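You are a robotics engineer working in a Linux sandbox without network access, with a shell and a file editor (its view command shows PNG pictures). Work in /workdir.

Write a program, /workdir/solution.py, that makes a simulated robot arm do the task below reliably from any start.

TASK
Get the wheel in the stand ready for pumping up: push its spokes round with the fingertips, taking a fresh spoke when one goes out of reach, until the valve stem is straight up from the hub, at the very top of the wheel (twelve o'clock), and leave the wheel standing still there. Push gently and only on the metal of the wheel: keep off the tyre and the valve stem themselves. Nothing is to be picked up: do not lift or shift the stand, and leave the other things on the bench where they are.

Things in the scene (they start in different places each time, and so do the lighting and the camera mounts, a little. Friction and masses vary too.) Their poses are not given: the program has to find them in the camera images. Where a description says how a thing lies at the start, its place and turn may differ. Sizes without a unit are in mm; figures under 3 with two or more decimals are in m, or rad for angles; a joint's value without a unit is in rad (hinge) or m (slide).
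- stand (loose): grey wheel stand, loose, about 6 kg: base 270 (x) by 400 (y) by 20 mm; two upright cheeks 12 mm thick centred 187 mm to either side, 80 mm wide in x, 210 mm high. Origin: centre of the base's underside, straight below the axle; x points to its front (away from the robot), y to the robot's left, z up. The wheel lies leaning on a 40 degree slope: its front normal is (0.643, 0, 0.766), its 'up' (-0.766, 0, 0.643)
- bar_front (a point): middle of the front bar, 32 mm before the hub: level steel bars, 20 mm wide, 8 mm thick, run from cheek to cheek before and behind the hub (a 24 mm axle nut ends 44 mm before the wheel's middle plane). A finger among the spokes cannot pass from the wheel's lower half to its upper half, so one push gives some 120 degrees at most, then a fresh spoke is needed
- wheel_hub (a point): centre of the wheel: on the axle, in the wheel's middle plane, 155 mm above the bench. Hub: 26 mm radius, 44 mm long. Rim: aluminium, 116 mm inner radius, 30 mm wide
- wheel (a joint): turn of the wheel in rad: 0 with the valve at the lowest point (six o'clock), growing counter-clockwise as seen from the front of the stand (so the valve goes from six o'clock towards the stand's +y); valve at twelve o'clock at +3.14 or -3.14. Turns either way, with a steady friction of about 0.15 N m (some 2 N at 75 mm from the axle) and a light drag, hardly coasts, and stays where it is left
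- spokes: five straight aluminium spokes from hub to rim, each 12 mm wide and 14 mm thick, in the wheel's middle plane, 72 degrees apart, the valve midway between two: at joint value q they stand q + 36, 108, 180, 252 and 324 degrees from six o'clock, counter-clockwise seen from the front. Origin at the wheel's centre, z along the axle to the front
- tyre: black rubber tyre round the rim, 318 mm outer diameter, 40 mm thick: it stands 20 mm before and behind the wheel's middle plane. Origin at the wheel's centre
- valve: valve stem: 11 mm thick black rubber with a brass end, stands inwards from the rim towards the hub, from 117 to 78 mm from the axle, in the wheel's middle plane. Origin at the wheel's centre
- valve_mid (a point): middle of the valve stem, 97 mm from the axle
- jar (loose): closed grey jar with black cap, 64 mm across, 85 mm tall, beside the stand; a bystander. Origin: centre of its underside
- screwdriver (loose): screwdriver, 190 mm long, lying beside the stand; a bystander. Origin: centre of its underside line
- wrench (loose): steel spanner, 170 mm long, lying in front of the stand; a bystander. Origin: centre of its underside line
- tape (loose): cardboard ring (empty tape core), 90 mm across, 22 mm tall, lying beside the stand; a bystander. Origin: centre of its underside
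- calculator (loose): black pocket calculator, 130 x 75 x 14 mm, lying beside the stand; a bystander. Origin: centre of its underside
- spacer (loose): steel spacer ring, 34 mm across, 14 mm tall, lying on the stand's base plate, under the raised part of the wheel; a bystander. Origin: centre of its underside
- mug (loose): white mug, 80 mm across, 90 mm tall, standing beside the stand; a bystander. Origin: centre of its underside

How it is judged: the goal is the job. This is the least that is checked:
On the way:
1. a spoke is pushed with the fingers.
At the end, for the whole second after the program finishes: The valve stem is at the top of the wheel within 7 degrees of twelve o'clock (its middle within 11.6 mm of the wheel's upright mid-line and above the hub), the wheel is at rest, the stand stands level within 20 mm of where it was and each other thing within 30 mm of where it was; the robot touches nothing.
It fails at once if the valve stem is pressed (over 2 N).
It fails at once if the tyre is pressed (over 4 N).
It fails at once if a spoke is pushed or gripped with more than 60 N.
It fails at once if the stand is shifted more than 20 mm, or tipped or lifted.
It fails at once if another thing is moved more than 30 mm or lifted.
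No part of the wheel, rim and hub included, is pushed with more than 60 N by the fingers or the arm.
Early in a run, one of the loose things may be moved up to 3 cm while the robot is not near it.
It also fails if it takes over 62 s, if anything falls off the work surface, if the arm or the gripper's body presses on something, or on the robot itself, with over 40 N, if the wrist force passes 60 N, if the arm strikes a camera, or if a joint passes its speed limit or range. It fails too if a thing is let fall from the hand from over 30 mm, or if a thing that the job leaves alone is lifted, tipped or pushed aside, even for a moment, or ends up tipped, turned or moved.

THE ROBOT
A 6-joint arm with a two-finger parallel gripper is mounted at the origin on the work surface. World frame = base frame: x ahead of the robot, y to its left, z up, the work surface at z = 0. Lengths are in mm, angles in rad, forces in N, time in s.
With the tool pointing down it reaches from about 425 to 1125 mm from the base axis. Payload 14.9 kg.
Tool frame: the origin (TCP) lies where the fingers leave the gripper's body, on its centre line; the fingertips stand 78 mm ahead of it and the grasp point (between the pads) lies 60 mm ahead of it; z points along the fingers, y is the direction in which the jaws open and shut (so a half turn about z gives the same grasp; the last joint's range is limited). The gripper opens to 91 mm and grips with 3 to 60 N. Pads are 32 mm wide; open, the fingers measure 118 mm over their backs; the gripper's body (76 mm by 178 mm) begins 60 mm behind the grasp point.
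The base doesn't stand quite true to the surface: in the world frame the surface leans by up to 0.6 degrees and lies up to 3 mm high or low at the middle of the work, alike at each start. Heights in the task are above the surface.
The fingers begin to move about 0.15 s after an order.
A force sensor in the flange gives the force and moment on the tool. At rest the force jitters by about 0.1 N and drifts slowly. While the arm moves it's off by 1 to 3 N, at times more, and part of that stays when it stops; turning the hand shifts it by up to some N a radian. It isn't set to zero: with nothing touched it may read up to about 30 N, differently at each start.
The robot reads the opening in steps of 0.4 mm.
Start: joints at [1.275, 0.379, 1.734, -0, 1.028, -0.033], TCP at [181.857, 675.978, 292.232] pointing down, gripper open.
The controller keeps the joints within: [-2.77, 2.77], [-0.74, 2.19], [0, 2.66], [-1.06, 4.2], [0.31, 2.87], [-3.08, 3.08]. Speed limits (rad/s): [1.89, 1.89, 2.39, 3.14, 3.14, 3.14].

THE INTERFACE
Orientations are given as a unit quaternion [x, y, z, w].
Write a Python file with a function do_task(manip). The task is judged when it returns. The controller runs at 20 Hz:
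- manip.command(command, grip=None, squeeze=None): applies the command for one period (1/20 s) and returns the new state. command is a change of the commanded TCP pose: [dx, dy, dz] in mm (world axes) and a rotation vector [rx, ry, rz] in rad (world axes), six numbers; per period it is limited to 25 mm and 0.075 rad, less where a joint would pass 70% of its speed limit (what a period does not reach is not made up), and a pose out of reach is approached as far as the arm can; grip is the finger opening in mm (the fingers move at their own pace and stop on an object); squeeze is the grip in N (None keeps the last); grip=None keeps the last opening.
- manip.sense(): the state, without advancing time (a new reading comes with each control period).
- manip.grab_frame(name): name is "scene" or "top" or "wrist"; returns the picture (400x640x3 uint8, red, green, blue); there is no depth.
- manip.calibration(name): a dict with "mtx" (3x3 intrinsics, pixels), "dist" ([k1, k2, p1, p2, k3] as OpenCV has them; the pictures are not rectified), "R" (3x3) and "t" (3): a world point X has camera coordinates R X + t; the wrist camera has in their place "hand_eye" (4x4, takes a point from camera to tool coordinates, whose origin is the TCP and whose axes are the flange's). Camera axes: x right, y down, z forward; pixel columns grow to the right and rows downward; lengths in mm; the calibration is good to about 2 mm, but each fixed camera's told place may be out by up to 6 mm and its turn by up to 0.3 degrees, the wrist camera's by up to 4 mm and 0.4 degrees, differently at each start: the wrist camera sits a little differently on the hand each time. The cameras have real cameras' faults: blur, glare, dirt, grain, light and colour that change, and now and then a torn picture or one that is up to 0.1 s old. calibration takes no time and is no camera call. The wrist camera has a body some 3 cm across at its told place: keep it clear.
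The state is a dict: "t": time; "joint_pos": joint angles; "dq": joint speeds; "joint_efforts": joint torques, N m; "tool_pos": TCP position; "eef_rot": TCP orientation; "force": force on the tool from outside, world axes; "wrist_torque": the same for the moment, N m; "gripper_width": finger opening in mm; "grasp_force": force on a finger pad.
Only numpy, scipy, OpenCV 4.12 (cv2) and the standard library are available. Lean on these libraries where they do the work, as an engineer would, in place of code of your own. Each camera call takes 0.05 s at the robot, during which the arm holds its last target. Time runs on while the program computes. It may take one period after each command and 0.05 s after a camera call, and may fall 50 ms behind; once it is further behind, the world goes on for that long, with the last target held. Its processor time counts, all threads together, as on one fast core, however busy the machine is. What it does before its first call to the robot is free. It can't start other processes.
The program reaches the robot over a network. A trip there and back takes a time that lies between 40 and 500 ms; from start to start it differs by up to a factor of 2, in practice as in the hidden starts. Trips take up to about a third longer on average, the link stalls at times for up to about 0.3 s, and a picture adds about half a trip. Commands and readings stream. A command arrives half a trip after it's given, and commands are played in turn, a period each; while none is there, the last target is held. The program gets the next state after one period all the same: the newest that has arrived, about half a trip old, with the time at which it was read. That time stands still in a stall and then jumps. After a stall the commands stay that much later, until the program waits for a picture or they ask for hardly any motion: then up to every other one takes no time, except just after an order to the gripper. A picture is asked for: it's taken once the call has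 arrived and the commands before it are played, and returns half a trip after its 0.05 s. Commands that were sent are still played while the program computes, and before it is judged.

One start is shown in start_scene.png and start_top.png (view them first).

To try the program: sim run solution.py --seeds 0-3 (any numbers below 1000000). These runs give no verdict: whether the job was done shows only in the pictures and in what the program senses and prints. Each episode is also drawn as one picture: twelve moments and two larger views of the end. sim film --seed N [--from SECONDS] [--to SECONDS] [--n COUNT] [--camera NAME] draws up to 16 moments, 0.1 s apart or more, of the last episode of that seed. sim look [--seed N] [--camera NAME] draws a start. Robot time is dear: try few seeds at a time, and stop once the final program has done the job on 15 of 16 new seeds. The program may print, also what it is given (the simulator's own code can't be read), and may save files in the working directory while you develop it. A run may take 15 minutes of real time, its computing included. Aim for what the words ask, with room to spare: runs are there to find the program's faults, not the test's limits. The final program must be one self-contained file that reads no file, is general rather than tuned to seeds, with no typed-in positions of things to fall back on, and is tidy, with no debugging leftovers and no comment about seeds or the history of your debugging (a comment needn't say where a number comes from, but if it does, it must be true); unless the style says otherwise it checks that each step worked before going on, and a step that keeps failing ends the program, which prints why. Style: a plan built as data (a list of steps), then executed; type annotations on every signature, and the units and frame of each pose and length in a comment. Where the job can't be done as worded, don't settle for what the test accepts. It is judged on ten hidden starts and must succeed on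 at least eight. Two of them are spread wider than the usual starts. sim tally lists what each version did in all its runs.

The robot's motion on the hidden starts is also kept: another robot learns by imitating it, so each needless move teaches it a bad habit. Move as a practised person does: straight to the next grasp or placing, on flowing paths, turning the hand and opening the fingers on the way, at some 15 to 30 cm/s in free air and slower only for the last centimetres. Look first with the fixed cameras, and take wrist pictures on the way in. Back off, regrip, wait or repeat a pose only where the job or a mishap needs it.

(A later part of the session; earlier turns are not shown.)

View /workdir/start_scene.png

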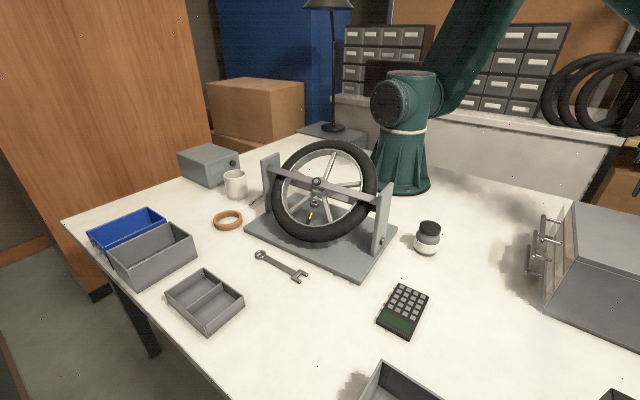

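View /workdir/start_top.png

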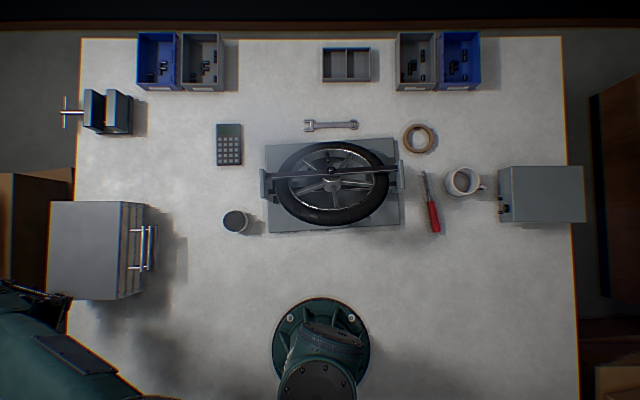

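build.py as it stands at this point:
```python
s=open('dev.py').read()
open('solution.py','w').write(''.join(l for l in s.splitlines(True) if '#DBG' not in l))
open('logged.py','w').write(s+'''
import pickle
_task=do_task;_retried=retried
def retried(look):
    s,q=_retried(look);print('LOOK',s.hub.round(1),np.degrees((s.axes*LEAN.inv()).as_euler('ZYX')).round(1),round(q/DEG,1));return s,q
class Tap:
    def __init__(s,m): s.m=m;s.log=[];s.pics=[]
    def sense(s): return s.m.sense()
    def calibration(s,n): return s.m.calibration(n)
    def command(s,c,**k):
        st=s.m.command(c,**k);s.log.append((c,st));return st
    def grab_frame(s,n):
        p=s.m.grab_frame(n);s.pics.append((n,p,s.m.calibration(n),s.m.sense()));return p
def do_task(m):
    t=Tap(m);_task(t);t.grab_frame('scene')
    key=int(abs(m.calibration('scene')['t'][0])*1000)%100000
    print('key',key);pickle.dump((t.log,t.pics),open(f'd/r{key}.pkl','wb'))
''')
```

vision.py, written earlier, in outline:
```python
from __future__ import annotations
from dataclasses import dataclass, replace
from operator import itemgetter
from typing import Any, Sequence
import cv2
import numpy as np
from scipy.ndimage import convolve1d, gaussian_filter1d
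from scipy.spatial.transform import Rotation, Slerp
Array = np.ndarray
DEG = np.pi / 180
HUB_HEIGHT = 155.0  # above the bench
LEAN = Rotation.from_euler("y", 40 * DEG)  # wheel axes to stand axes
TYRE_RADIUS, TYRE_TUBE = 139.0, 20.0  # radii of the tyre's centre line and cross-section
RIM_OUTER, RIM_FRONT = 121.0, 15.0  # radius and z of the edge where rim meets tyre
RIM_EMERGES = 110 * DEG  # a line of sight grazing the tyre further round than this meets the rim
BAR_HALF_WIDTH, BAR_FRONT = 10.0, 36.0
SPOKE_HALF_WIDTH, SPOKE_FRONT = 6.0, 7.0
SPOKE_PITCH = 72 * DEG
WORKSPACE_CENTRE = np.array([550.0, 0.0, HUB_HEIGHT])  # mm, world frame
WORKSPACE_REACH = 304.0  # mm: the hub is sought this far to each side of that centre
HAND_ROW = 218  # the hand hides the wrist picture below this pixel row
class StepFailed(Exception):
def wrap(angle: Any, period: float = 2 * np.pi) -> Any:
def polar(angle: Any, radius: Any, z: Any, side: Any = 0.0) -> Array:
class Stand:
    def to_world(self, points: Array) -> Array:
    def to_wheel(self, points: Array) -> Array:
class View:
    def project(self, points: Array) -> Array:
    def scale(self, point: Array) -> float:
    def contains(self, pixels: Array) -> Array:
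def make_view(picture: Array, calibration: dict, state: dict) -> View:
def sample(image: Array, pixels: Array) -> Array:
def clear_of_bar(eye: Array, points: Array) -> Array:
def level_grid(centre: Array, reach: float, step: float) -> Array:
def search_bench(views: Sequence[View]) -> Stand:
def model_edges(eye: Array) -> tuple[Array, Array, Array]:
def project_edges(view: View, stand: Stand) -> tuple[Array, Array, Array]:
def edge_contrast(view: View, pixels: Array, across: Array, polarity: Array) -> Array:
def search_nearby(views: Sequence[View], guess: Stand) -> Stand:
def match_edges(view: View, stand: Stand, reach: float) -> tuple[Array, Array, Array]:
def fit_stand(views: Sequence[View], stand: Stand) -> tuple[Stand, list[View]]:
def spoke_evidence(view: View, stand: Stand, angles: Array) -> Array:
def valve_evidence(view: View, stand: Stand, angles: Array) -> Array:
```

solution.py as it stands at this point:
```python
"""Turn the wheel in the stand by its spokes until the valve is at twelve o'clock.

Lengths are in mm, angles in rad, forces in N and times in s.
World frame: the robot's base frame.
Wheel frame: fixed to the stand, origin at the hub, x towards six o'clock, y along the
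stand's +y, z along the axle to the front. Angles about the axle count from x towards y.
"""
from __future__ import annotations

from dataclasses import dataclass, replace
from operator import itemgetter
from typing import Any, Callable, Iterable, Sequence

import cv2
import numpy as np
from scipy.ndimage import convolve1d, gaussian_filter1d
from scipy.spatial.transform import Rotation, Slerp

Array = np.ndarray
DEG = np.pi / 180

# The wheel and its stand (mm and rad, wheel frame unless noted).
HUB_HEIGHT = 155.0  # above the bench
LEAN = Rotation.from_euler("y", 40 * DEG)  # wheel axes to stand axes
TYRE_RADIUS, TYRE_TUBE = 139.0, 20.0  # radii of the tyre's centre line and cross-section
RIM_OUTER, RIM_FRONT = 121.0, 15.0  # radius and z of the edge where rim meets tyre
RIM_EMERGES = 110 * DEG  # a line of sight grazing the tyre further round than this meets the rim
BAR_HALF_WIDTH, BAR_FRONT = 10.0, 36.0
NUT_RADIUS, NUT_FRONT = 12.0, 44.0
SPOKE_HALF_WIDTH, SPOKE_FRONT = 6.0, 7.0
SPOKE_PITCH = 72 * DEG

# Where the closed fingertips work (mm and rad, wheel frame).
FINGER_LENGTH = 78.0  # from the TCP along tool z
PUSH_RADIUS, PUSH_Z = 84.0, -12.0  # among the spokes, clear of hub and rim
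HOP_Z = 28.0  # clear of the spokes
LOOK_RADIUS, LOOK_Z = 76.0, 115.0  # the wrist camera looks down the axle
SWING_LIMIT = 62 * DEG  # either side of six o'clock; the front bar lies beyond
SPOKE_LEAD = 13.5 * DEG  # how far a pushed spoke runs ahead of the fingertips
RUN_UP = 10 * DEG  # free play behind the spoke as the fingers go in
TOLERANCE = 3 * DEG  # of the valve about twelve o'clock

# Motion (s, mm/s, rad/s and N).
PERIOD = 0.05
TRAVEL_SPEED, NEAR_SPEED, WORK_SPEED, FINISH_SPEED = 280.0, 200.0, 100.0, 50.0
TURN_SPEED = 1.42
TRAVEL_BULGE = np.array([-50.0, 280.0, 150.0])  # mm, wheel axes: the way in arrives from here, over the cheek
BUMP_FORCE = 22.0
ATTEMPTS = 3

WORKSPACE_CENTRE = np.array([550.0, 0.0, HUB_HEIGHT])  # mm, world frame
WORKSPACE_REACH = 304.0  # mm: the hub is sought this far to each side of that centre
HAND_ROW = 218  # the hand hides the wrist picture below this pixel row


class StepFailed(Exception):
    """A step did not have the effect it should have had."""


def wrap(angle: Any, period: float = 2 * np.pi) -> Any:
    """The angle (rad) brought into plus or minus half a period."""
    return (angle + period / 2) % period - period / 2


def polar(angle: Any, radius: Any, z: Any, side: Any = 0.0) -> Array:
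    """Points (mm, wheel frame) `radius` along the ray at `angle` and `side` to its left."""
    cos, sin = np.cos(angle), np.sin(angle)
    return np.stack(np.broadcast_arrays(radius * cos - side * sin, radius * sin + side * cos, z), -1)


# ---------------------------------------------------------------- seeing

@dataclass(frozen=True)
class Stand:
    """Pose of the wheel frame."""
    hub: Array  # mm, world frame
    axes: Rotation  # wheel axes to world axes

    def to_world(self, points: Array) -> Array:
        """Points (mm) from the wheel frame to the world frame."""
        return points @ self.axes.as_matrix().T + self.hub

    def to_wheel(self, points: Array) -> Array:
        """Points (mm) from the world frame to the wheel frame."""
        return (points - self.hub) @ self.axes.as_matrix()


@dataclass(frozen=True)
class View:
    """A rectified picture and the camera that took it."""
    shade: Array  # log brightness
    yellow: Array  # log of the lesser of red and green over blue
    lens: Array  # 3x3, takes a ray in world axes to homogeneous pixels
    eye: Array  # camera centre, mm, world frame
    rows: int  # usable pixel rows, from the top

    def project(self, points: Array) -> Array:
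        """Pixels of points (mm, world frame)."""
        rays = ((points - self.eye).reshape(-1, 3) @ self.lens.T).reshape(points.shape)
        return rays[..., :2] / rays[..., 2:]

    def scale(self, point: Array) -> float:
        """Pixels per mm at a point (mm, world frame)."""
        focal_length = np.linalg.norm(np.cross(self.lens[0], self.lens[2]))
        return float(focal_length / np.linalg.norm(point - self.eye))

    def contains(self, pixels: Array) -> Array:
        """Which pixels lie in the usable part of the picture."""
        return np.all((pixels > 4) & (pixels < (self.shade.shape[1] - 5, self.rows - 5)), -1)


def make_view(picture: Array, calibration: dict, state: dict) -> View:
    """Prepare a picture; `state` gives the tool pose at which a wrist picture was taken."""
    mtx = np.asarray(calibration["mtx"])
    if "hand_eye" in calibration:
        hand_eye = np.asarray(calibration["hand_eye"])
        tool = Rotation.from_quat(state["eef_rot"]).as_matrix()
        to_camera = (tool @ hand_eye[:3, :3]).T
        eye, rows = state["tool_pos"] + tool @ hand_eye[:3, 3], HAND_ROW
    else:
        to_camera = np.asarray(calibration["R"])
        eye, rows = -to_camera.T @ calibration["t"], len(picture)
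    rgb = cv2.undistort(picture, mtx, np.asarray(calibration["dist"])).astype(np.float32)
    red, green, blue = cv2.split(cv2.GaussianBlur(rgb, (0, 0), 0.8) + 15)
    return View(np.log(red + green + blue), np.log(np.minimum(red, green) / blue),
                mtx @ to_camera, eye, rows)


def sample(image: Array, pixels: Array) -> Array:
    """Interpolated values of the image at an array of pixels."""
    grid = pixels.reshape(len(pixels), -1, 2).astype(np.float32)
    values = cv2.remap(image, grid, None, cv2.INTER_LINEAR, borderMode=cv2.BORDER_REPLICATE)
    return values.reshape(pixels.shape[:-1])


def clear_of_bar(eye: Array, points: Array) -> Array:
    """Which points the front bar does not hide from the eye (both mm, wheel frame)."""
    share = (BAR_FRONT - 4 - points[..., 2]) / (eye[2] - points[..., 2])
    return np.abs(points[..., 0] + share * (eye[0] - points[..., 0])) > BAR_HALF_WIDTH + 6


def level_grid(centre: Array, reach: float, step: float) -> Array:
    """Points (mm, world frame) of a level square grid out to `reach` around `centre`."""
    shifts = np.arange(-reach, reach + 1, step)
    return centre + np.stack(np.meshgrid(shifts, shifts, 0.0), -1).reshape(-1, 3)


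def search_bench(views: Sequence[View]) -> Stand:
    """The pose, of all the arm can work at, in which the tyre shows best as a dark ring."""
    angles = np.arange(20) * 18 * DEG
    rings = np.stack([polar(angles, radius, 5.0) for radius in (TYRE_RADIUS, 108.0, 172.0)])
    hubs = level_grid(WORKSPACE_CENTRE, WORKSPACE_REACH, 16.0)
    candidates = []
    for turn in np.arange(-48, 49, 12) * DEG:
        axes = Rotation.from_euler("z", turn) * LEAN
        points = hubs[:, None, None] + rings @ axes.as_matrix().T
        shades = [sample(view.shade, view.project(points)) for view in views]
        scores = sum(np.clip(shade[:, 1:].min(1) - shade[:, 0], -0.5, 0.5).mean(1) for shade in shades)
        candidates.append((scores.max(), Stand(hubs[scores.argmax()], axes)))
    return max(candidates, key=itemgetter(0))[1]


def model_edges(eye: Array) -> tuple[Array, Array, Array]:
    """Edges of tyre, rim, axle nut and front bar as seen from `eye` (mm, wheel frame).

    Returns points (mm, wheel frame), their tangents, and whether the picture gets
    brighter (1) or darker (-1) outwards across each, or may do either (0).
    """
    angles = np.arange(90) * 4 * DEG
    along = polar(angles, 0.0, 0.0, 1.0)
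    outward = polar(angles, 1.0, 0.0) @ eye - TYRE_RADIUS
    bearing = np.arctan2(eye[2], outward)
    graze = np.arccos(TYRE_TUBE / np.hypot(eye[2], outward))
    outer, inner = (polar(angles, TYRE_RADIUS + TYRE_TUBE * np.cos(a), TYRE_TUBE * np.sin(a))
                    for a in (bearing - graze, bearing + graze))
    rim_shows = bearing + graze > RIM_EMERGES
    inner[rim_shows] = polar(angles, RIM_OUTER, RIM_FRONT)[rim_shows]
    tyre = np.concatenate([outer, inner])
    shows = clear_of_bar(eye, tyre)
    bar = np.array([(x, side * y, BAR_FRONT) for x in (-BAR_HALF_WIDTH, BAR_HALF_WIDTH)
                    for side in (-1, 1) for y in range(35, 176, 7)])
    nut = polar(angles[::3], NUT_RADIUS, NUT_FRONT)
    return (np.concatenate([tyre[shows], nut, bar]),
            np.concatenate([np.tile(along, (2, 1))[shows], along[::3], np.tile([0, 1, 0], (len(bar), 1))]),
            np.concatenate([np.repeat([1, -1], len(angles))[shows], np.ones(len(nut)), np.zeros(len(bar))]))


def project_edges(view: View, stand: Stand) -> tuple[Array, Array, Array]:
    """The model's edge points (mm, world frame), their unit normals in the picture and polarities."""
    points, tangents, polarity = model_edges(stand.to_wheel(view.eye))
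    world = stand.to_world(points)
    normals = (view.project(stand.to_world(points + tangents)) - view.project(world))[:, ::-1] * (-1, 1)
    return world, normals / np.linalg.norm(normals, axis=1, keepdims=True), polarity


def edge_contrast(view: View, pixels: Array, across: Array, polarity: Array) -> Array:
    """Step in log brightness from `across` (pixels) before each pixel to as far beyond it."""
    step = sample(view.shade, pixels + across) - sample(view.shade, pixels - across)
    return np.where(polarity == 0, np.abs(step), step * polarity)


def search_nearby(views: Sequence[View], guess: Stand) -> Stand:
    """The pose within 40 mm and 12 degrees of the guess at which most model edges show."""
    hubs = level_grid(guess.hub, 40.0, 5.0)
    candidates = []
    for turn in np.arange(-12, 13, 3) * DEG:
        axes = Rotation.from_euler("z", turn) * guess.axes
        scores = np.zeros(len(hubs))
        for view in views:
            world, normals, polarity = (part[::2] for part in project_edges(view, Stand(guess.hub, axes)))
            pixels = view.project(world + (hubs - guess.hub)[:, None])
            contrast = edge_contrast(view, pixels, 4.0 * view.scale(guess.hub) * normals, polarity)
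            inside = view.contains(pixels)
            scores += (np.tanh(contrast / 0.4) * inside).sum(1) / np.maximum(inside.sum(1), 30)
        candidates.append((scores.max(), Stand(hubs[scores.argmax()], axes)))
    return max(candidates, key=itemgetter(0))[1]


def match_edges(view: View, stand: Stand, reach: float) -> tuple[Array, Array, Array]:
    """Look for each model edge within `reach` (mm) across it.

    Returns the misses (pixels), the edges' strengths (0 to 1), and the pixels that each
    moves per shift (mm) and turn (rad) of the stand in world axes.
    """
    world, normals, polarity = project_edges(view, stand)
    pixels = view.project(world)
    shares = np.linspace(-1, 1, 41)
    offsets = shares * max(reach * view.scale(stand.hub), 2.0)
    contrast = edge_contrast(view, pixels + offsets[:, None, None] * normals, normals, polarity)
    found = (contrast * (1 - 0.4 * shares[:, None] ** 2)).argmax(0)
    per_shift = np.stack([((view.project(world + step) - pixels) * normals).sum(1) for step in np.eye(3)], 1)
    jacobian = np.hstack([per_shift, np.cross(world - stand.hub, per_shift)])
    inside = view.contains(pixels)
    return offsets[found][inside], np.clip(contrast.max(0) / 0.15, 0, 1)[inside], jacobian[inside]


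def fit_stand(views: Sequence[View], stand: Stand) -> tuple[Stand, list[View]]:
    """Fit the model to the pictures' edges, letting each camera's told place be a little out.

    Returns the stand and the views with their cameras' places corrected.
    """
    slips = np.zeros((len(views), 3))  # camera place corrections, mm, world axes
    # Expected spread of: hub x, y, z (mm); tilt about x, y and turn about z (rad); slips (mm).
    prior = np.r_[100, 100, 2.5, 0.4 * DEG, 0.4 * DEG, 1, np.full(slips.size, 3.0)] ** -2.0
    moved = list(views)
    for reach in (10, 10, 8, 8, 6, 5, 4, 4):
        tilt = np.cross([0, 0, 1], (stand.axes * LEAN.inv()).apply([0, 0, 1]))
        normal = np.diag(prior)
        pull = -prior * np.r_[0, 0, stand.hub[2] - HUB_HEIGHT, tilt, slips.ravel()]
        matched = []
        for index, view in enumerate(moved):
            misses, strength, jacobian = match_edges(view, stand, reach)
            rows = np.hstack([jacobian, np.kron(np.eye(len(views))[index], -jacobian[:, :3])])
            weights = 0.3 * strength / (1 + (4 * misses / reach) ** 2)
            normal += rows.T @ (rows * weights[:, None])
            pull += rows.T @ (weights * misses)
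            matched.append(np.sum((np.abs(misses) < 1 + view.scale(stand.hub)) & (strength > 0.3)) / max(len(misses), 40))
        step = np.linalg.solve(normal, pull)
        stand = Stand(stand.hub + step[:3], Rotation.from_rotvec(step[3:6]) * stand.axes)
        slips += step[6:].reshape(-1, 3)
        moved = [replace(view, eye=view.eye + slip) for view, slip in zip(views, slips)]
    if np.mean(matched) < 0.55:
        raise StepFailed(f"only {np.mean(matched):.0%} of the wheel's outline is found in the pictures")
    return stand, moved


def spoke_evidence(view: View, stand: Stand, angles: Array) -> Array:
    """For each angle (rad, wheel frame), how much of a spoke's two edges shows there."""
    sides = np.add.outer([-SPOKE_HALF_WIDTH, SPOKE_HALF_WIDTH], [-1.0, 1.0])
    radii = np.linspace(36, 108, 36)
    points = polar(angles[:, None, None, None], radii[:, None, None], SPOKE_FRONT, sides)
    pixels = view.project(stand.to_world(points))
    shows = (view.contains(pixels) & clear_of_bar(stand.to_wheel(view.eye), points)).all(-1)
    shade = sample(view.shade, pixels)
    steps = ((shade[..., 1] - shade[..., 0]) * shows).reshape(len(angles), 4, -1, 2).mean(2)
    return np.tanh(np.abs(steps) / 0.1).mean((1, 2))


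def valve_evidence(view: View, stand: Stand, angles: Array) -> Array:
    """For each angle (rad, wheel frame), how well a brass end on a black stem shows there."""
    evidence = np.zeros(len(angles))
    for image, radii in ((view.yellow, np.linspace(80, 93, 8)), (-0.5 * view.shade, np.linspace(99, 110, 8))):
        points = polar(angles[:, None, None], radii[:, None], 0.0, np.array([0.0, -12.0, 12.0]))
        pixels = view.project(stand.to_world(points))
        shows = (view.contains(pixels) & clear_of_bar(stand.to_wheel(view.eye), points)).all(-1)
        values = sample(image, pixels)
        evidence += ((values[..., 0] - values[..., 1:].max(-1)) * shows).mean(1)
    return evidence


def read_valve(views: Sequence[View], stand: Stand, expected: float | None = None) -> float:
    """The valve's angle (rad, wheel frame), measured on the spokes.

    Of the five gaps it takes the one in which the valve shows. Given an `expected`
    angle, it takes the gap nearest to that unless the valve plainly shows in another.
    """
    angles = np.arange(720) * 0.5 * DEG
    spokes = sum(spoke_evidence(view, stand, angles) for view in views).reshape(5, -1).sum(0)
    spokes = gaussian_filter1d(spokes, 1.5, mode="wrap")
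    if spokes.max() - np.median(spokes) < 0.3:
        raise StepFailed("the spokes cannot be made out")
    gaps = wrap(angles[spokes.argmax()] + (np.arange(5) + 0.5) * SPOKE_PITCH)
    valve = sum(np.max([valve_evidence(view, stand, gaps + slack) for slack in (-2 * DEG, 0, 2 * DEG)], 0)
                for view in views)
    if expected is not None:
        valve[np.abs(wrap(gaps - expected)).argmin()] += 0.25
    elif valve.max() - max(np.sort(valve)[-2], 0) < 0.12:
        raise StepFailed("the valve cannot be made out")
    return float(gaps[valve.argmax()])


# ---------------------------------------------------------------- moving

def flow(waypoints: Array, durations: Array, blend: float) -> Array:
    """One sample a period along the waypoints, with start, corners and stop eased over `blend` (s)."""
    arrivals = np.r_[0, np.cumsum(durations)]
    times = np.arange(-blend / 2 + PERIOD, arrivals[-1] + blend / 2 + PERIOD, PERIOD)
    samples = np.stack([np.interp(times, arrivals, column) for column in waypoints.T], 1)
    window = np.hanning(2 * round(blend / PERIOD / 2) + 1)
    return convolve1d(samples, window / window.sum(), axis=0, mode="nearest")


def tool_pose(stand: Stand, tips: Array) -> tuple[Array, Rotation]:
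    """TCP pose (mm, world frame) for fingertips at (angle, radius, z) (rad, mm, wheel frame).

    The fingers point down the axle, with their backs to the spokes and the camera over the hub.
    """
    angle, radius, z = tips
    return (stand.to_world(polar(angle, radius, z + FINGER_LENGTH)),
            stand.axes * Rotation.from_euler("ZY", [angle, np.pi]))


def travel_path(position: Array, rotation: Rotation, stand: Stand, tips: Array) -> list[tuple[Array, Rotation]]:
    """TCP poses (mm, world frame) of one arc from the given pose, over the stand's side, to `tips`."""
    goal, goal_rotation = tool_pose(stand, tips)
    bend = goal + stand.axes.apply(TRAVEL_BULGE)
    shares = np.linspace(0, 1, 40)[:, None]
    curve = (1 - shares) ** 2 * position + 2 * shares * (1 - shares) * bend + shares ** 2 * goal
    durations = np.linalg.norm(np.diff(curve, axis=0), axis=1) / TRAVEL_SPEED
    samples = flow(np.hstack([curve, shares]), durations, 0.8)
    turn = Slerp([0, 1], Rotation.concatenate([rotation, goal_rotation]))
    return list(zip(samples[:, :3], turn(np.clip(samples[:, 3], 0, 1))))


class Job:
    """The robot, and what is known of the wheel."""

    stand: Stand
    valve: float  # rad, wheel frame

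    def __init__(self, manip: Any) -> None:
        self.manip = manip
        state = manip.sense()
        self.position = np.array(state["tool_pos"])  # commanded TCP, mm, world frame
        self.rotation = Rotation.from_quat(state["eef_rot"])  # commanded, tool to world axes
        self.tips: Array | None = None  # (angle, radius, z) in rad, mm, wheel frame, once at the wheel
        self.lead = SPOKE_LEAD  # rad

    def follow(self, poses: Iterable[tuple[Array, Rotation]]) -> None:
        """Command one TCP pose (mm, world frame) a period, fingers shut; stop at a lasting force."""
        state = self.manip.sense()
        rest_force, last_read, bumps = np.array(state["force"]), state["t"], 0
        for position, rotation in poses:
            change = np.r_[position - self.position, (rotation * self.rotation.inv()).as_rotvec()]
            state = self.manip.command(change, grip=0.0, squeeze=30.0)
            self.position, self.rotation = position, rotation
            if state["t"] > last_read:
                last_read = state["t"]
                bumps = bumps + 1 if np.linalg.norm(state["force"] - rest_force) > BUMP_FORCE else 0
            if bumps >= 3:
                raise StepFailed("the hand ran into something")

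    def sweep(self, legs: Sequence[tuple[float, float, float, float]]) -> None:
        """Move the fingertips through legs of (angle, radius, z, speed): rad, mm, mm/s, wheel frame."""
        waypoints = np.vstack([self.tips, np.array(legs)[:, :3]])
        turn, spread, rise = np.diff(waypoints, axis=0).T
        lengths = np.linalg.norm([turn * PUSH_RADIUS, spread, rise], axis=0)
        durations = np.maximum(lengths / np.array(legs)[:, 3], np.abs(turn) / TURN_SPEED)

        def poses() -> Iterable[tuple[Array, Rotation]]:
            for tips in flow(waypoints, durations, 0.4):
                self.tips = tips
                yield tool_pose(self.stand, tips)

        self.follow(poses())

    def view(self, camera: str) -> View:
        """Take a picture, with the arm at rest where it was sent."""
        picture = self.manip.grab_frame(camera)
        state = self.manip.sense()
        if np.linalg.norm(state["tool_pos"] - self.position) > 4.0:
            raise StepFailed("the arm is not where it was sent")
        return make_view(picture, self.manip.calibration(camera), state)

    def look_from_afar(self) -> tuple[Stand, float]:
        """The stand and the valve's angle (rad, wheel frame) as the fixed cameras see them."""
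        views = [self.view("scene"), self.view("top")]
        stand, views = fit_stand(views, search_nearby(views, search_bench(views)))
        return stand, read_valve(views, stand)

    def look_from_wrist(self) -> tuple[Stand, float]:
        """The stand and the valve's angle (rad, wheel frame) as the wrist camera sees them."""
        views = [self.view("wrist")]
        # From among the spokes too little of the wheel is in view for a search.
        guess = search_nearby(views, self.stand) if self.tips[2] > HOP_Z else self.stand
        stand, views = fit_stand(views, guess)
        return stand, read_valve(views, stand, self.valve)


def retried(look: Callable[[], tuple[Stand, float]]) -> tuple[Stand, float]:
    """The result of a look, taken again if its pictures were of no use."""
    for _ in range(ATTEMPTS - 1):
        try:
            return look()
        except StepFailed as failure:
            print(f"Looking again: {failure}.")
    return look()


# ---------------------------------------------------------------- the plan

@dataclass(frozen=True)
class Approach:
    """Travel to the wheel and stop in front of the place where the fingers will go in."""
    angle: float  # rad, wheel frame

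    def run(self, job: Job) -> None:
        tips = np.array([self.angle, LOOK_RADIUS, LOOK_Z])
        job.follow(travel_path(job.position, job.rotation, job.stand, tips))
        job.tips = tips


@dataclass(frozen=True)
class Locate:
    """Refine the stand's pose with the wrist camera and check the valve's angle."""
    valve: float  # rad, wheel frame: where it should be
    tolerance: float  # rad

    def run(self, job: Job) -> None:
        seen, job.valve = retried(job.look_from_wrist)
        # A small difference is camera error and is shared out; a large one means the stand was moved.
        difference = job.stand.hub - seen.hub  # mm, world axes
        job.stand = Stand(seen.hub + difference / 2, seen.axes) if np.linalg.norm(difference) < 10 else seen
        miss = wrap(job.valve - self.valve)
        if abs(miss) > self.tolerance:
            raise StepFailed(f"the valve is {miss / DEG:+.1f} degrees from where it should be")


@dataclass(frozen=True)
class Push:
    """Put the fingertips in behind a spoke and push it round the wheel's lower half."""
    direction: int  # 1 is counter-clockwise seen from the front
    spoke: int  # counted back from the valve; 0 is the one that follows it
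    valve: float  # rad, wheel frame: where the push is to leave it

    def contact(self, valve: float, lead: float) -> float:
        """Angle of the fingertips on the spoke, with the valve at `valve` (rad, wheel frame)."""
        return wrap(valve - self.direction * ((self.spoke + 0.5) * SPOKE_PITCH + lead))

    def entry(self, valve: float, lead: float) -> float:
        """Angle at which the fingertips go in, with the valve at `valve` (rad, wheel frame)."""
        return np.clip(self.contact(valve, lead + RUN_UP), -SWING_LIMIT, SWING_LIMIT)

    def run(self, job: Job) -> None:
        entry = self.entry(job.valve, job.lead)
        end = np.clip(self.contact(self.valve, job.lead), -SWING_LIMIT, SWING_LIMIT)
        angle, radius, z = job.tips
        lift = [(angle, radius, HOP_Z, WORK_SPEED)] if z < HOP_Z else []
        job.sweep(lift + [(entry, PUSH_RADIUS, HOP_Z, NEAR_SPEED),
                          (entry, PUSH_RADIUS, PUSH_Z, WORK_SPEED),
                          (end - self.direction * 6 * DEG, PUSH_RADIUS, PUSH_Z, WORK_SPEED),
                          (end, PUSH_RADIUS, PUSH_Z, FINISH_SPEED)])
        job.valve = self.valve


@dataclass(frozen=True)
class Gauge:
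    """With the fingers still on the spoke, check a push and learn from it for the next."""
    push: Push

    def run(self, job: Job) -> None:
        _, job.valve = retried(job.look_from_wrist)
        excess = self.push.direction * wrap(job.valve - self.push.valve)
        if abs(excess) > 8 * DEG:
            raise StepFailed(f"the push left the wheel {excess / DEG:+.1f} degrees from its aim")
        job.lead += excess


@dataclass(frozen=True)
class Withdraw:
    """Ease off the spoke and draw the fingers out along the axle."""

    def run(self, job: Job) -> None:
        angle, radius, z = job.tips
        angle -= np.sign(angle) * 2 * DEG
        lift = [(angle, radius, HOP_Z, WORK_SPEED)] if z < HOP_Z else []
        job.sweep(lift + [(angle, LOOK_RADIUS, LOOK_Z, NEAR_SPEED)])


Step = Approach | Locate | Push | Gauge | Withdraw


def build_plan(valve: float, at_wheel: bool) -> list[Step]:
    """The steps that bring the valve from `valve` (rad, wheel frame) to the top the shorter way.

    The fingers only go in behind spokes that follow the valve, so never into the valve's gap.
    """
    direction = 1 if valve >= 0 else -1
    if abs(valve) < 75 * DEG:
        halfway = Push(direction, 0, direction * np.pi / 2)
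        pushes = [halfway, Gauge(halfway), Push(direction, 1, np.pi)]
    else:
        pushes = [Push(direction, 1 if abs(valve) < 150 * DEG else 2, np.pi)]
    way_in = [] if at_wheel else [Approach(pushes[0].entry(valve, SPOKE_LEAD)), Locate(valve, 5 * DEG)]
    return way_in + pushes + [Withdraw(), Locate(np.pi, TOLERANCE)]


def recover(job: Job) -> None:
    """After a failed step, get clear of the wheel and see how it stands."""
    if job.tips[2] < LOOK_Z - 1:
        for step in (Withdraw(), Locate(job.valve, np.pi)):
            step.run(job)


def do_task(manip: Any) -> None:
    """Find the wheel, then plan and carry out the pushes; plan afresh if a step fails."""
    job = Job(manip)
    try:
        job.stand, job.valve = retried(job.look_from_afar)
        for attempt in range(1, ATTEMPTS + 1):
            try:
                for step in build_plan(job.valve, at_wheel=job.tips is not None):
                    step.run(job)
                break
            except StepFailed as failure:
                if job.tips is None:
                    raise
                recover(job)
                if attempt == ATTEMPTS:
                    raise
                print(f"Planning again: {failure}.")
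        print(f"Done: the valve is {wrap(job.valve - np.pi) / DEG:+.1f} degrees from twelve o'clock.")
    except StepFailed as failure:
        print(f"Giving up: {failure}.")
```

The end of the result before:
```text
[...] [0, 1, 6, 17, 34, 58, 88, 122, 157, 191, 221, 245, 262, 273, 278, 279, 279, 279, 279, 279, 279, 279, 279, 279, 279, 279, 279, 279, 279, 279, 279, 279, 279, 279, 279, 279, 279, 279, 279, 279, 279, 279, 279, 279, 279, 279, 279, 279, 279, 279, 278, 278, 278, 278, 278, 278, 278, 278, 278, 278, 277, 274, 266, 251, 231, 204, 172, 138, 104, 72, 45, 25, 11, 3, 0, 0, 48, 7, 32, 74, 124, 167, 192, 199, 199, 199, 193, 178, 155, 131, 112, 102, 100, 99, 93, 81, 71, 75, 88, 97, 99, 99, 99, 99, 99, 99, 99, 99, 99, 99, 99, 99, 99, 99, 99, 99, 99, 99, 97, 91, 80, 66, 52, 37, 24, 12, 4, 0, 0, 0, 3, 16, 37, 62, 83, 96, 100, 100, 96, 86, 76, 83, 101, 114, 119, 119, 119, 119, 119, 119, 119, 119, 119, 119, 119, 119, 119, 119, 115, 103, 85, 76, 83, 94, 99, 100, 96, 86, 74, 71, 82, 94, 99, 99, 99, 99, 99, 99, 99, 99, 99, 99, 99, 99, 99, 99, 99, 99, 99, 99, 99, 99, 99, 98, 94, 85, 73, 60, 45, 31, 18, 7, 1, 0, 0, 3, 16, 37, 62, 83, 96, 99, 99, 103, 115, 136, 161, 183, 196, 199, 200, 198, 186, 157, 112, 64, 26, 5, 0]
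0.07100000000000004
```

```bash
cd /workdir; python3 - <<'E'
s=open('dev.py').read()
def rep(a,b):
    global s
    assert s.count(a)==1,a
    s=s.replace(a,b)
def between(a,b,new):
    global s
    i=s.index(a);j=s.index(b,i);s=s[:i]+new+s[j:]
between("    angles = np.arange(720)","\n\n# ------",'''    angles = np.arange(720) * 0.5 * DEG  # candidates for the valve
    spokes = sum(spoke_evidence(view, stand, angles + SPOKE_PITCH / 2) for view in views)
    spokes = gaussian_filter1d(np.tile(spokes.reshape(5, -1).sum(0), 5), 1.5, mode="wrap")
    valve = maximum_filter1d(sum(valve_evidence(view, stand, angles) for view in views), 13, mode="wrap")
    if expected is not None:
        valve += 0.25 * (np.abs(wrap(angles - expected)) < SPOKE_PITCH / 2)
    best = (spokes + valve).argmax()
    print('spokes',(spokes[best]-np.median(spokes)).round(2),'valve',np.roll(valve,-best)[::144].round(2)) #DBG
    if spokes[best] - np.median(spokes) < 0.3:
        raise StepFailed("the spokes cannot be made out")
    other_gaps = np.roll(valve, -best).reshape(5, -1)[1:, 0]
    if valve[best] - other_gaps.max() < 0.12:
        raise StepFailed("the valve cannot be made out")
    return float(wrap(angles[best]))
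''')
rep("convolve1d, gaussian_filter1d","convolve1d, gaussian_filter1d, maximum_filter1d")
between("def wrap(","\n\ndef polar",'''def wrap(angle: Numbers) -> Numbers:
    """The angle (rad) brought into plus or minus half a turn."""
    return (angle + np.pi) % (2 * np.pi) - np.pi
''')
rep("def polar(angle: Any, radius: Any, z: Any, side: Any = 0.0)","def polar(angle: Numbers, radius: Numbers, z: Numbers, side: Numbers = 0.0)")
rep("Array = np.ndarray\n","Array = np.ndarray\nNumbers = float | Array\nPose = tuple[Array, Rotation]  # of the TCP: position (mm, world frame), tool axes to world axes\n")
head,tail=s.split("DEG = np.pi / 180\n");s=head+"DEG = np.pi / 180\n"+tail.replace("tuple[Array, Rotation]","Pose")
rep("calibration: dict, state: dict","calibration: dict[str, Array], state: dict[str, Any]")
rep('''            matched.append(np.sum((np.abs(misses) < 1 + view.scale(stand.hub)) & (strength > 0.3)) / max(len(misses), 40))
''','''            hits = (np.abs(misses) < 1 + view.scale(stand.hub)) & (strength > 0.3)
            matched.append(hits.sum() / max(len(hits), 40))
''')
between("    def follow(self","    def look_from_afar",'''    def follow(self, poses: Iterable[Pose], force_limit: float = BUMP_FORCE) -> None:
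        """Command one TCP pose (mm, world frame) a period, fingers shut; stop at a lasting force (N)."""
        state = self.manip.sense()
        rest_force, last_read, bumps = np.array(state["force"]), state["t"], 0
        for position, rotation in poses:
            change = np.r_[position - self.position, (rotation * self.rotation.inv()).as_rotvec()]
            state = self.manip.command(change, grip=0.0, squeeze=30.0)
            self.position, self.rotation = position, rotation
            if state["t"] > last_read:
                last_read = state["t"]
                bumps = bumps + 1 if np.linalg.norm(state["force"] - rest_force) > force_limit else 0
            if bumps >= 3:
                raise StepFailed("the hand ran into something")

    def sweep(self, legs: Sequence[tuple[float, float, float, float]], force_limit: float = BUMP_FORCE) -> None:
        """Move the fingertips through legs of (angle, radius, z, speed): rad, mm, mm/s, wheel frame."""
        waypoints = np.vstack([self.tips, np.array(legs)[:, :3]])
        turn, spread, rise = np.diff(waypoints, axis=0).T
        lengths = np.linalg.norm([turn * PUSH_RADIUS, spread, rise], axis=0)  # mm
        durations = np.maximum(lengths / np.array(legs)[:, 3], np.abs(turn) / TURN_SPEED)
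        # A new fix on the stand leaves the hand off the path (mm, rad, world axes); it merges in as it sets off.
        start, start_rotation = tool_pose(self.stand, self.tips)
        shift, twist = self.position - start, (self.rotation * start_rotation.inv()).as_rotvec()

        def poses() -> Iterable[Pose]:
            for count, tips in enumerate(flow(waypoints, durations, 0.4), 1):
                self.tips = tips
                position, rotation = tool_pose(self.stand, tips)
                left = (1 + np.cos(np.pi * min(count * PERIOD / MERGE_TIME, 1))) / 2
                yield position + left * shift, Rotation.from_rotvec(left * twist) * rotation

        self.follow(poses(), force_limit)

    def view(self, camera: str) -> View:
        """Take a picture with the arm at rest, and take note if it stopped short of where it was sent."""
        picture = self.manip.grab_frame(camera)
        state = self.manip.sense()
        if np.abs(state["dq"]).max() > 0.1:
            raise StepFailed("the arm is not at rest")
        if np.linalg.norm(state["tool_pos"] - self.position) > 3.0:  # mm
            self.position, self.rotation = np.array(state["tool_pos"]), Rotation.from_quat(state["eef_rot"])
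        return make_view(picture, self.manip.calibration(camera), state)

''')
rep("TURN_SPEED = 1.42\n","TURN_SPEED = 1.42\nMERGE_TIME = 0.5\n")
rep('"""Ease off the spoke and draw the fingers out along the axle."""','"""Draw the fingers out along the axle; a change of force is then a release, not a bump."""')
rep("        angle -= np.sign(angle) * 2 * DEG\n","")
rep("LOOK_Z, NEAR_SPEED)])","LOOK_Z, NEAR_SPEED)], force_limit=np.inf)")
rep("    bend = goal + stand.axes.apply(TRAVEL_BULGE)","    bend = goal + stand.axes.apply(TRAVEL_BULGE)  # mm, world frame")
rep("tips = np.array([self.angle, LOOK_RADIUS, LOOK_Z])","tips = np.array([self.angle, LOOK_RADIUS, LOOK_Z])  # rad, mm, wheel frame")
rep("    rings = np.stack(","    # On the tyre, inside it and outside it (mm, wheel frame).\n    rings = np.stack(")
rep("[-1.0, 1.0])\n    radii = np.linspace(36, 108, 36)","[-1.0, 1.0])  # mm across the spoke\n    radii = np.linspace(36, 108, 36)  # mm from the axle")
rep("    for image, radii in ((view.yellow, np.linspace(80, 93, 8)), (-0.5 * view.shade, np.linspace(99, 110, 8))):\n        points = polar(angles[:, None, None], radii[:, None], 0.0, np.array([0.0, -12.0, 12.0]))",
"    brass, stem = np.linspace(80, 93, 8), np.linspace(99, 110, 8)  # mm from the axle\n    sides = np.array([0.0, -12.0, 12.0])  # mm across the valve\n    for image, radii in ((view.yellow, brass), (-0.5 * view.shade, stem)):\n        points = polar(angles[:, None, None], radii[:, None], 0.0, sides)")
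open('dev.py','w').write(s)
E
python3 build.py; python3 t3.py | grep -E "FIX|spokes|W \("; cp logged.py mishap.py; cat >> mishap.py <<'E'
_afar=Job.look_from_afar
def afar(self):
    s,q=_afar(self);return Stand(s.hub+[-21,21,0],s.axes),q
Job.look_from_afar=afar
_g=Gauge.run;_w=Withdraw.run
def g(self,job): _g(self,job);job.good=job.lead;job.lead+=6*DEG
def w(self,job): _w(self,job);job.lead=job.good
Gauge.run=g;Withdraw.run=w
E
sim run mishap.py --seeds 2
```

```text
spokes 3.14 1.69
FIX (array([490.66, -65.68, 155.32]), array([-0.24,  0.13,  0.27])) 32.500000000000014 0.330641508102417
spokes 2.17 1.83
FIX (array([440.34, -41.59, 153.48]), array([-20.85,   0.29,   0.06])) 12.000000000000068 0.27134013175964355
spokes 1.91 0.53
  W (array([437.33, -36.3 , 153.92]), array([-20.54,   0.02,   0.03])) 11.499999999999996 0.12090563774108887
spokes 2.18 0.59
  W (array([438.12, -36.72, 154.36]), array([-20.56,   0.02,   0.04])) 11.499999999999996 0.0910940170288086
spokes 1.5 0.5
  W (array([438.8 , -36.82, 154.55]), array([-20.61,  -0.  ,   0.23])) 12.000000000000068 0.08555960655212402
spokes 1.48 0.64
  W (array([437.59, -37.88, 153.76]), array([-20.54,  -0.03,  -0.38])) 11.499999999999996 0.14192771911621094
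spokes 2.42 1.16
FIX (array([463.36,  43.15, 154.85]), array([5.15, 0.2 , 0.32])) -29.499999999999996 0.3238849639892578
spokes 1.87 0.39
  W (array([465.24,  41.91, 153.29]), array([ 5.36, -0.02,  0.01])) -29.00000000000003 0.08262205123901367
spokes 2.11 0.5
  W (array([465.14,  41.61, 153.51]), array([ 5.64, -0.05,  0.01])) -29.00000000000003 0.08352375030517578
spokes 1.21 0.42
  W (array([465.21,  41.86, 153.82]), array([ 5.36, -0.12,  0.04])) -27.99999999999999 0.08086514472961426
spokes 1.99 0.5
  W (array([465.28,  41.72, 153.09]), array([ 5.77, -0.09, -0.02])) -29.499999999999996 0.08121991157531738
spokes 2.19 1.18
FIX (array([528.99,   5.78, 151.74]), array([11.15,  0.23,  0.26])) -19.500000000000007 0.23903584480285645
seed 2: ran (18.11 s, 0.37 s of it while the program computed)
  peaks (forces smoothed over 0.04 s; joint_speed as a share of its limit): {'wrist_N': 7.92, 'joint_speed': 0.44}
  printed:
    matched [0.89 0.94] [[3.3, -2.4, 4.2], [-3.3, 2.4, -0.1]]
    spokes 2.27 valve [ 1.26  0.01 -0.02 -0.11 -0.03]
    LOOK [474.5 -24.1 152.1] [-9.5 -0.2  0.2] 11.5
    matched [0.85] [[-0.0, -0.0, 2.8]]
    spokes 1.88 valve [ 0.48  0.   -0.01 -0.01  0.  ]
    LOOK [495.1 -49.5 153. ] [-10.1  -0.    0.2] 10.5
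    matched [0.98] [[0.0, -0.0, 3.0]]
    spokes 1.28 valve [ 0.25  0.    0.   -0.02  0.  ]
    LOOK [494.9 -44.7 152.9] [-11.5   0.4   0.4] 89.5
    matched [0.94] [[-0.0, -0.0, 2.7]]
    spokes 1.79 valve [ 0.55  0.    0.02 -0.    0.  ]
    LOOK [494.  -44.1 153.1] [-10.    0.    0.1] 173.5
    Planning again: the valve is -6.5 degrees from where it should be.
    matched [0.9] [[-0.0, -0.0, 3.3]]
    spokes 2.04 valve [ 0.25  0.   -0.    0.   -0.01]
    LOOK [495.3 -47.5 152.7] [-10.    0.1   0.3] -178.5
    Done: the valve is +1.5 degrees from twelve o'clock.
    key 37310
seed 2 drawn, picture: /workdir/pics/film_10_2.png
1 run
```

```bash
cd /workdir; sed -i 's/from vision/from dev/' t3.py; python3 t3.py | grep -B1 -E "FIX"; grep -c DBG solution.py; awk 'length>115' solution.py; sim run solution.py --seeds 1000-1007
```

```text
spokes 3.15 valve [ 1.22 -0.01 -0.07 -0.02 -0.08]
FIX (array([490.61, -65.56, 155.32]), array([-0.19,  0.11,  0.25])) 32.500000000000014 0.3493013381958008
--
spokes 2.15 valve [ 1.07  0.   -0.06 -0.05 -0.02]
FIX (array([440.29, -41.42, 153.51]), array([-20.84,   0.24,   0.04])) 12.50000000000001 0.26784849166870117
--
spokes 2.4 valve [ 1.51 -0.02 -0.02 -0.04  0.21]
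FIX (array([463.19,  43.2 , 154.8 ]), array([5.22, 0.14, 0.3 ])) -29.499999999999996 0.27323126792907715
--
spokes 2.2 valve [ 1.43 -0.02 -0.13  0.04 -0.02]
FIX (array([528.98,   5.84, 151.73]), array([11.16,  0.22,  0.24])) -19.500000000000007 0.28647375106811523
0
seed 1000: ran (14.37 s, 0.3 s of it while the program computed)
  peaks (forces smoothed over 0.04 s; joint_speed as a share of its limit): {'wrist_N': 7.06, 'joint_speed': 0.43}
  printed:
    Done: the valve is +0.0 degrees from twelve o'clock.
seed 1001: ran (13.66 s, 0.33 s of it while the program computed)
  peaks (forces smoothed over 0.04 s; joint_speed as a share of its limit): {'wrist_N': 10.76, 'joint_speed': 0.43}
  printed:
    Done: the valve is +0.0 degrees from twelve o'clock.
seed 1002: ran (13.98 s, 0.28 s of it while the program computed)
  peaks (forces smoothed over 0.04 s; joint_speed as a share of its limit): {'wrist_N': 6.25, 'joint_speed': 0.43}
  printed:
    Done: the valve is -0.5 degrees from twelve o'clock.
seed 1003: ran (14.06 s, 0.3 s of it while the program computed)
  peaks (forces smoothed over 0.04 s; joint_speed as a share of its limit): {'wrist_N': 6.37, 'joint_speed': 0.43}
  printed:
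    Done: the valve is -1.5 degrees from twelve o'clock.
seed 1004: ran (14.28 s, 0.29 s of it while the program computed)
  peaks (forces smoothed over 0.04 s; joint_speed as a share of its limit): {'wrist_N': 8.76, 'joint_speed': 0.48}
  printed:
    Done: the valve is +0.0 degrees from twelve o'clock.
seed 1005: ran (13.67 s, 0.33 s of it while the program computed)
  peaks (forces smoothed over 0.04 s; joint_speed as a share of its limit): {'wrist_N': 7.88, 'joint_speed': 0.43}
  printed:
    Done: the valve is +1.5 degrees from twelve o'clock.
seed 1006: ran (14.02 s, 0.33 s of it while the program computed)
  peaks (forces smoothed over 0.04 s; joint_speed as a share of its limit): {'wrist_N': 6.48, 'joint_speed': 0.43}
  printed:
    Done: the valve is +0.0 degrees from twelve o'clock.
seed 1007: ran (13.7 s, 0.28 s of it while the program computed)
  peaks (forces smoothed over 0.04 s; joint_speed as a share of its limit): {'wrist_N': 7.94, 'joint_speed': 0.43}
  printed:
    Done: the valve is -0.5 degrees from twelve o'clock.
seed 1000 drawn, picture: /workdir/pics/film_18_1000.png
seed 1001 drawn, picture: /workdir/pics/film_18_1001.png
seed 1002 drawn, picture: /workdir/pics/film_18_1002.png
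seed 1003 drawn, picture: /workdir/pics/film_18_1003.png
seed 1004 drawn, picture: /workdir/pics/film_18_1004.png
seed 1005 drawn, picture: /workdir/pics/film_18_1005.png
seed 1006 drawn, picture: /workdir/pics/film_18_1006.png
seed 1007 drawn, picture: /workdir/pics/film_18_1007.png
8 run
```

```bash
cd /workdir; sim run solution.py --seeds 1008-1015 | grep -v drawn; sim tally; python3 -c "
import cv2,glob
L=[cv2.resize(cv2.imread(glob.glob(f'pics/film_*_{s}.png')[0])[675:1020,:600],(480,276)) for s in range(1000,1016)]
cv2.imwrite('ends.png',cv2.vconcat([cv2.hconcat(L[i:i+4]) for i in range(0,16,4)]))"
```

View /workdir/ends.png

```text
seed 1008: ran (13.77 s, 0.3 s of it while the program computed)
  peaks (forces smoothed over 0.04 s; joint_speed as a share of its limit): {'wrist_N': 9.9, 'joint_speed': 0.42}
  printed:
    Done: the valve is +0.0 degrees from twelve o'clock.
seed 1009: ran (13.33 s, 0.29 s of it while the program computed)
  peaks (forces smoothed over 0.04 s; joint_speed as a share of its limit): {'wrist_N': 7.41, 'joint_speed': 0.43}
  printed:
    Done: the valve is +1.0 degrees from twelve o'clock.
seed 1010: ran (13.96 s, 0.3 s of it while the program computed)
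  peaks (forces smoothed over 0.04 s; joint_speed as a share of its limit): {'wrist_N': 6.88, 'joint_speed': 0.43}
  printed:
    Done: the valve is +0.0 degrees from twelve o'clock.
seed 1011: ran (13.86 s, 0.29 s of it while the program computed)
  peaks (forces smoothed over 0.04 s; joint_speed as a share of its limit): {'wrist_N': 6.92, 'joint_speed': 0.43}
  printed:
    Done: the valve is +0.0 degrees from twelve o'clock.
seed 1012: ran (14.45 s, 0.29 s of it while the program computed)
  peaks (forces smoothed over 0.04 s; joint_speed as a share of its limit): {'wrist_N': 8.18, 'joint_speed': 0.43}
  printed:
    Done: the valve is +0.5 degrees from twelve o'clock.
seed 1013: ran (14.19 s, 0.28 s of it while the program computed)
  peaks (forces smoothed over 0.04 s; joint_speed as a share of its limit): {'wrist_N': 7.99, 'joint_speed': 0.43}
  printed:
    Done: the valve is +1.5 degrees from twelve o'clock.
seed 1014: ran (13.84 s, 0.32 s of it while the program computed)
  peaks (forces smoothed over 0.04 s; joint_speed as a share of its limit): {'wrist_N': 9.6, 'joint_speed': 0.43}
  printed:
    Done: the valve is -1.0 degrees from twelve o'clock.
seed 1015: ran (12.97 s, 0.29 s of it while the program computed)
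  peaks (forces smoothed over 0.04 s; joint_speed as a share of its limit): {'wrist_N': 10.89, 'joint_speed': 0.43}
  printed:
    Done: the valve is -1.5 degrees from twelve o'clock.
8 run
version 1, probe.py: 2 runs, on seeds 0-1; peak wrist force 0 N, highest fall 0 mm, largest shift of a thing to be left alone 0 mm
version 2, probe.py: 2 runs, on seeds 4-5; peak wrist force 21 N, highest fall 0 mm, largest shift of a thing to be left alone 0 mm
version 3, logged.py: 2 runs, on seeds 0-1; peak wrist force 16 N, highest fall 0 mm, largest shift of a thing to be left alone 0 mm
version 4, logged.py: 3 runs, on seeds 8-9,11; peak wrist force 10 N, highest fall 0 mm, largest shift of a thing to be left alone 0 mm
version 5, mishap.py: 1 runs, on seeds 2; peak wrist force 8 N, highest fall 0 mm, largest shift of a thing to be left alone 0 mm
version 6, solution.py as it stands: 16 runs, on seeds 1000-1015; peak wrist force 11 N, highest fall 0 mm, largest shift of a thing to be left alone 0 mm
```

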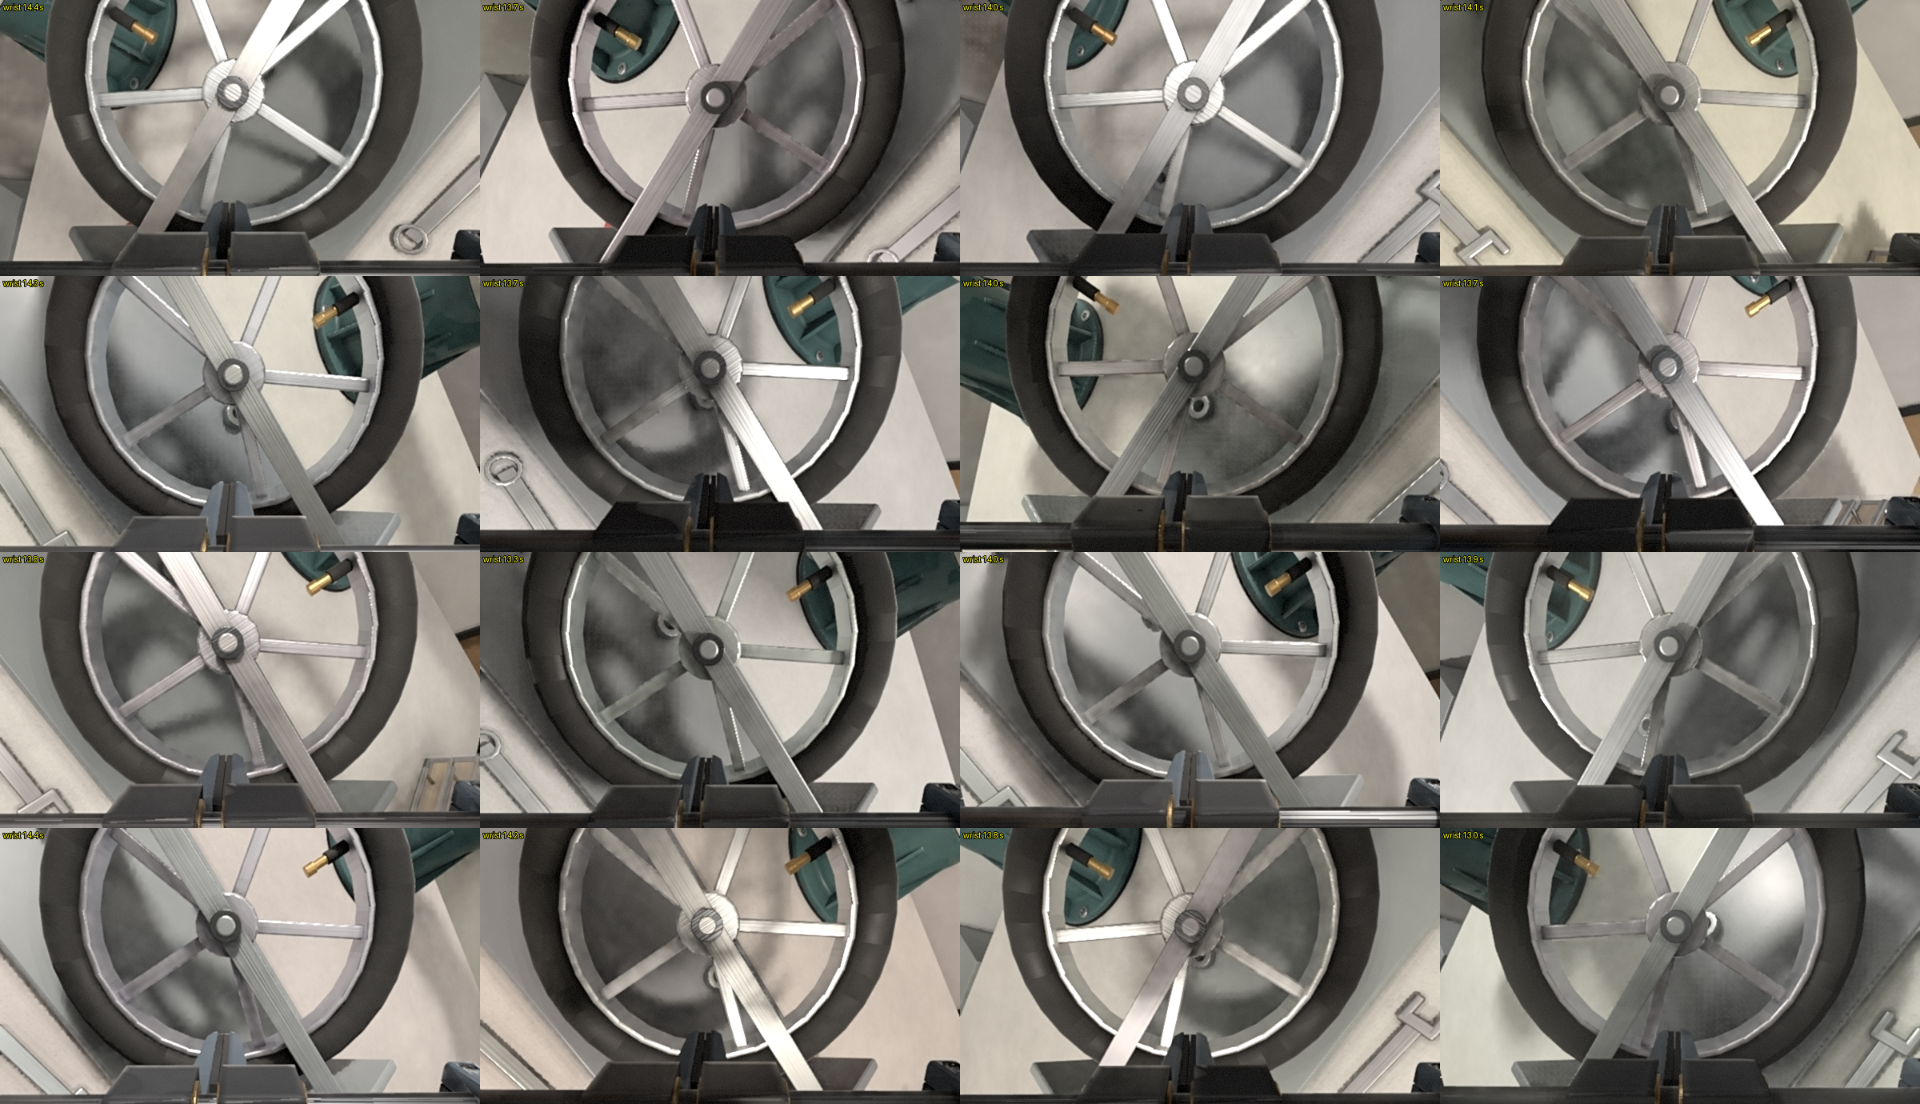

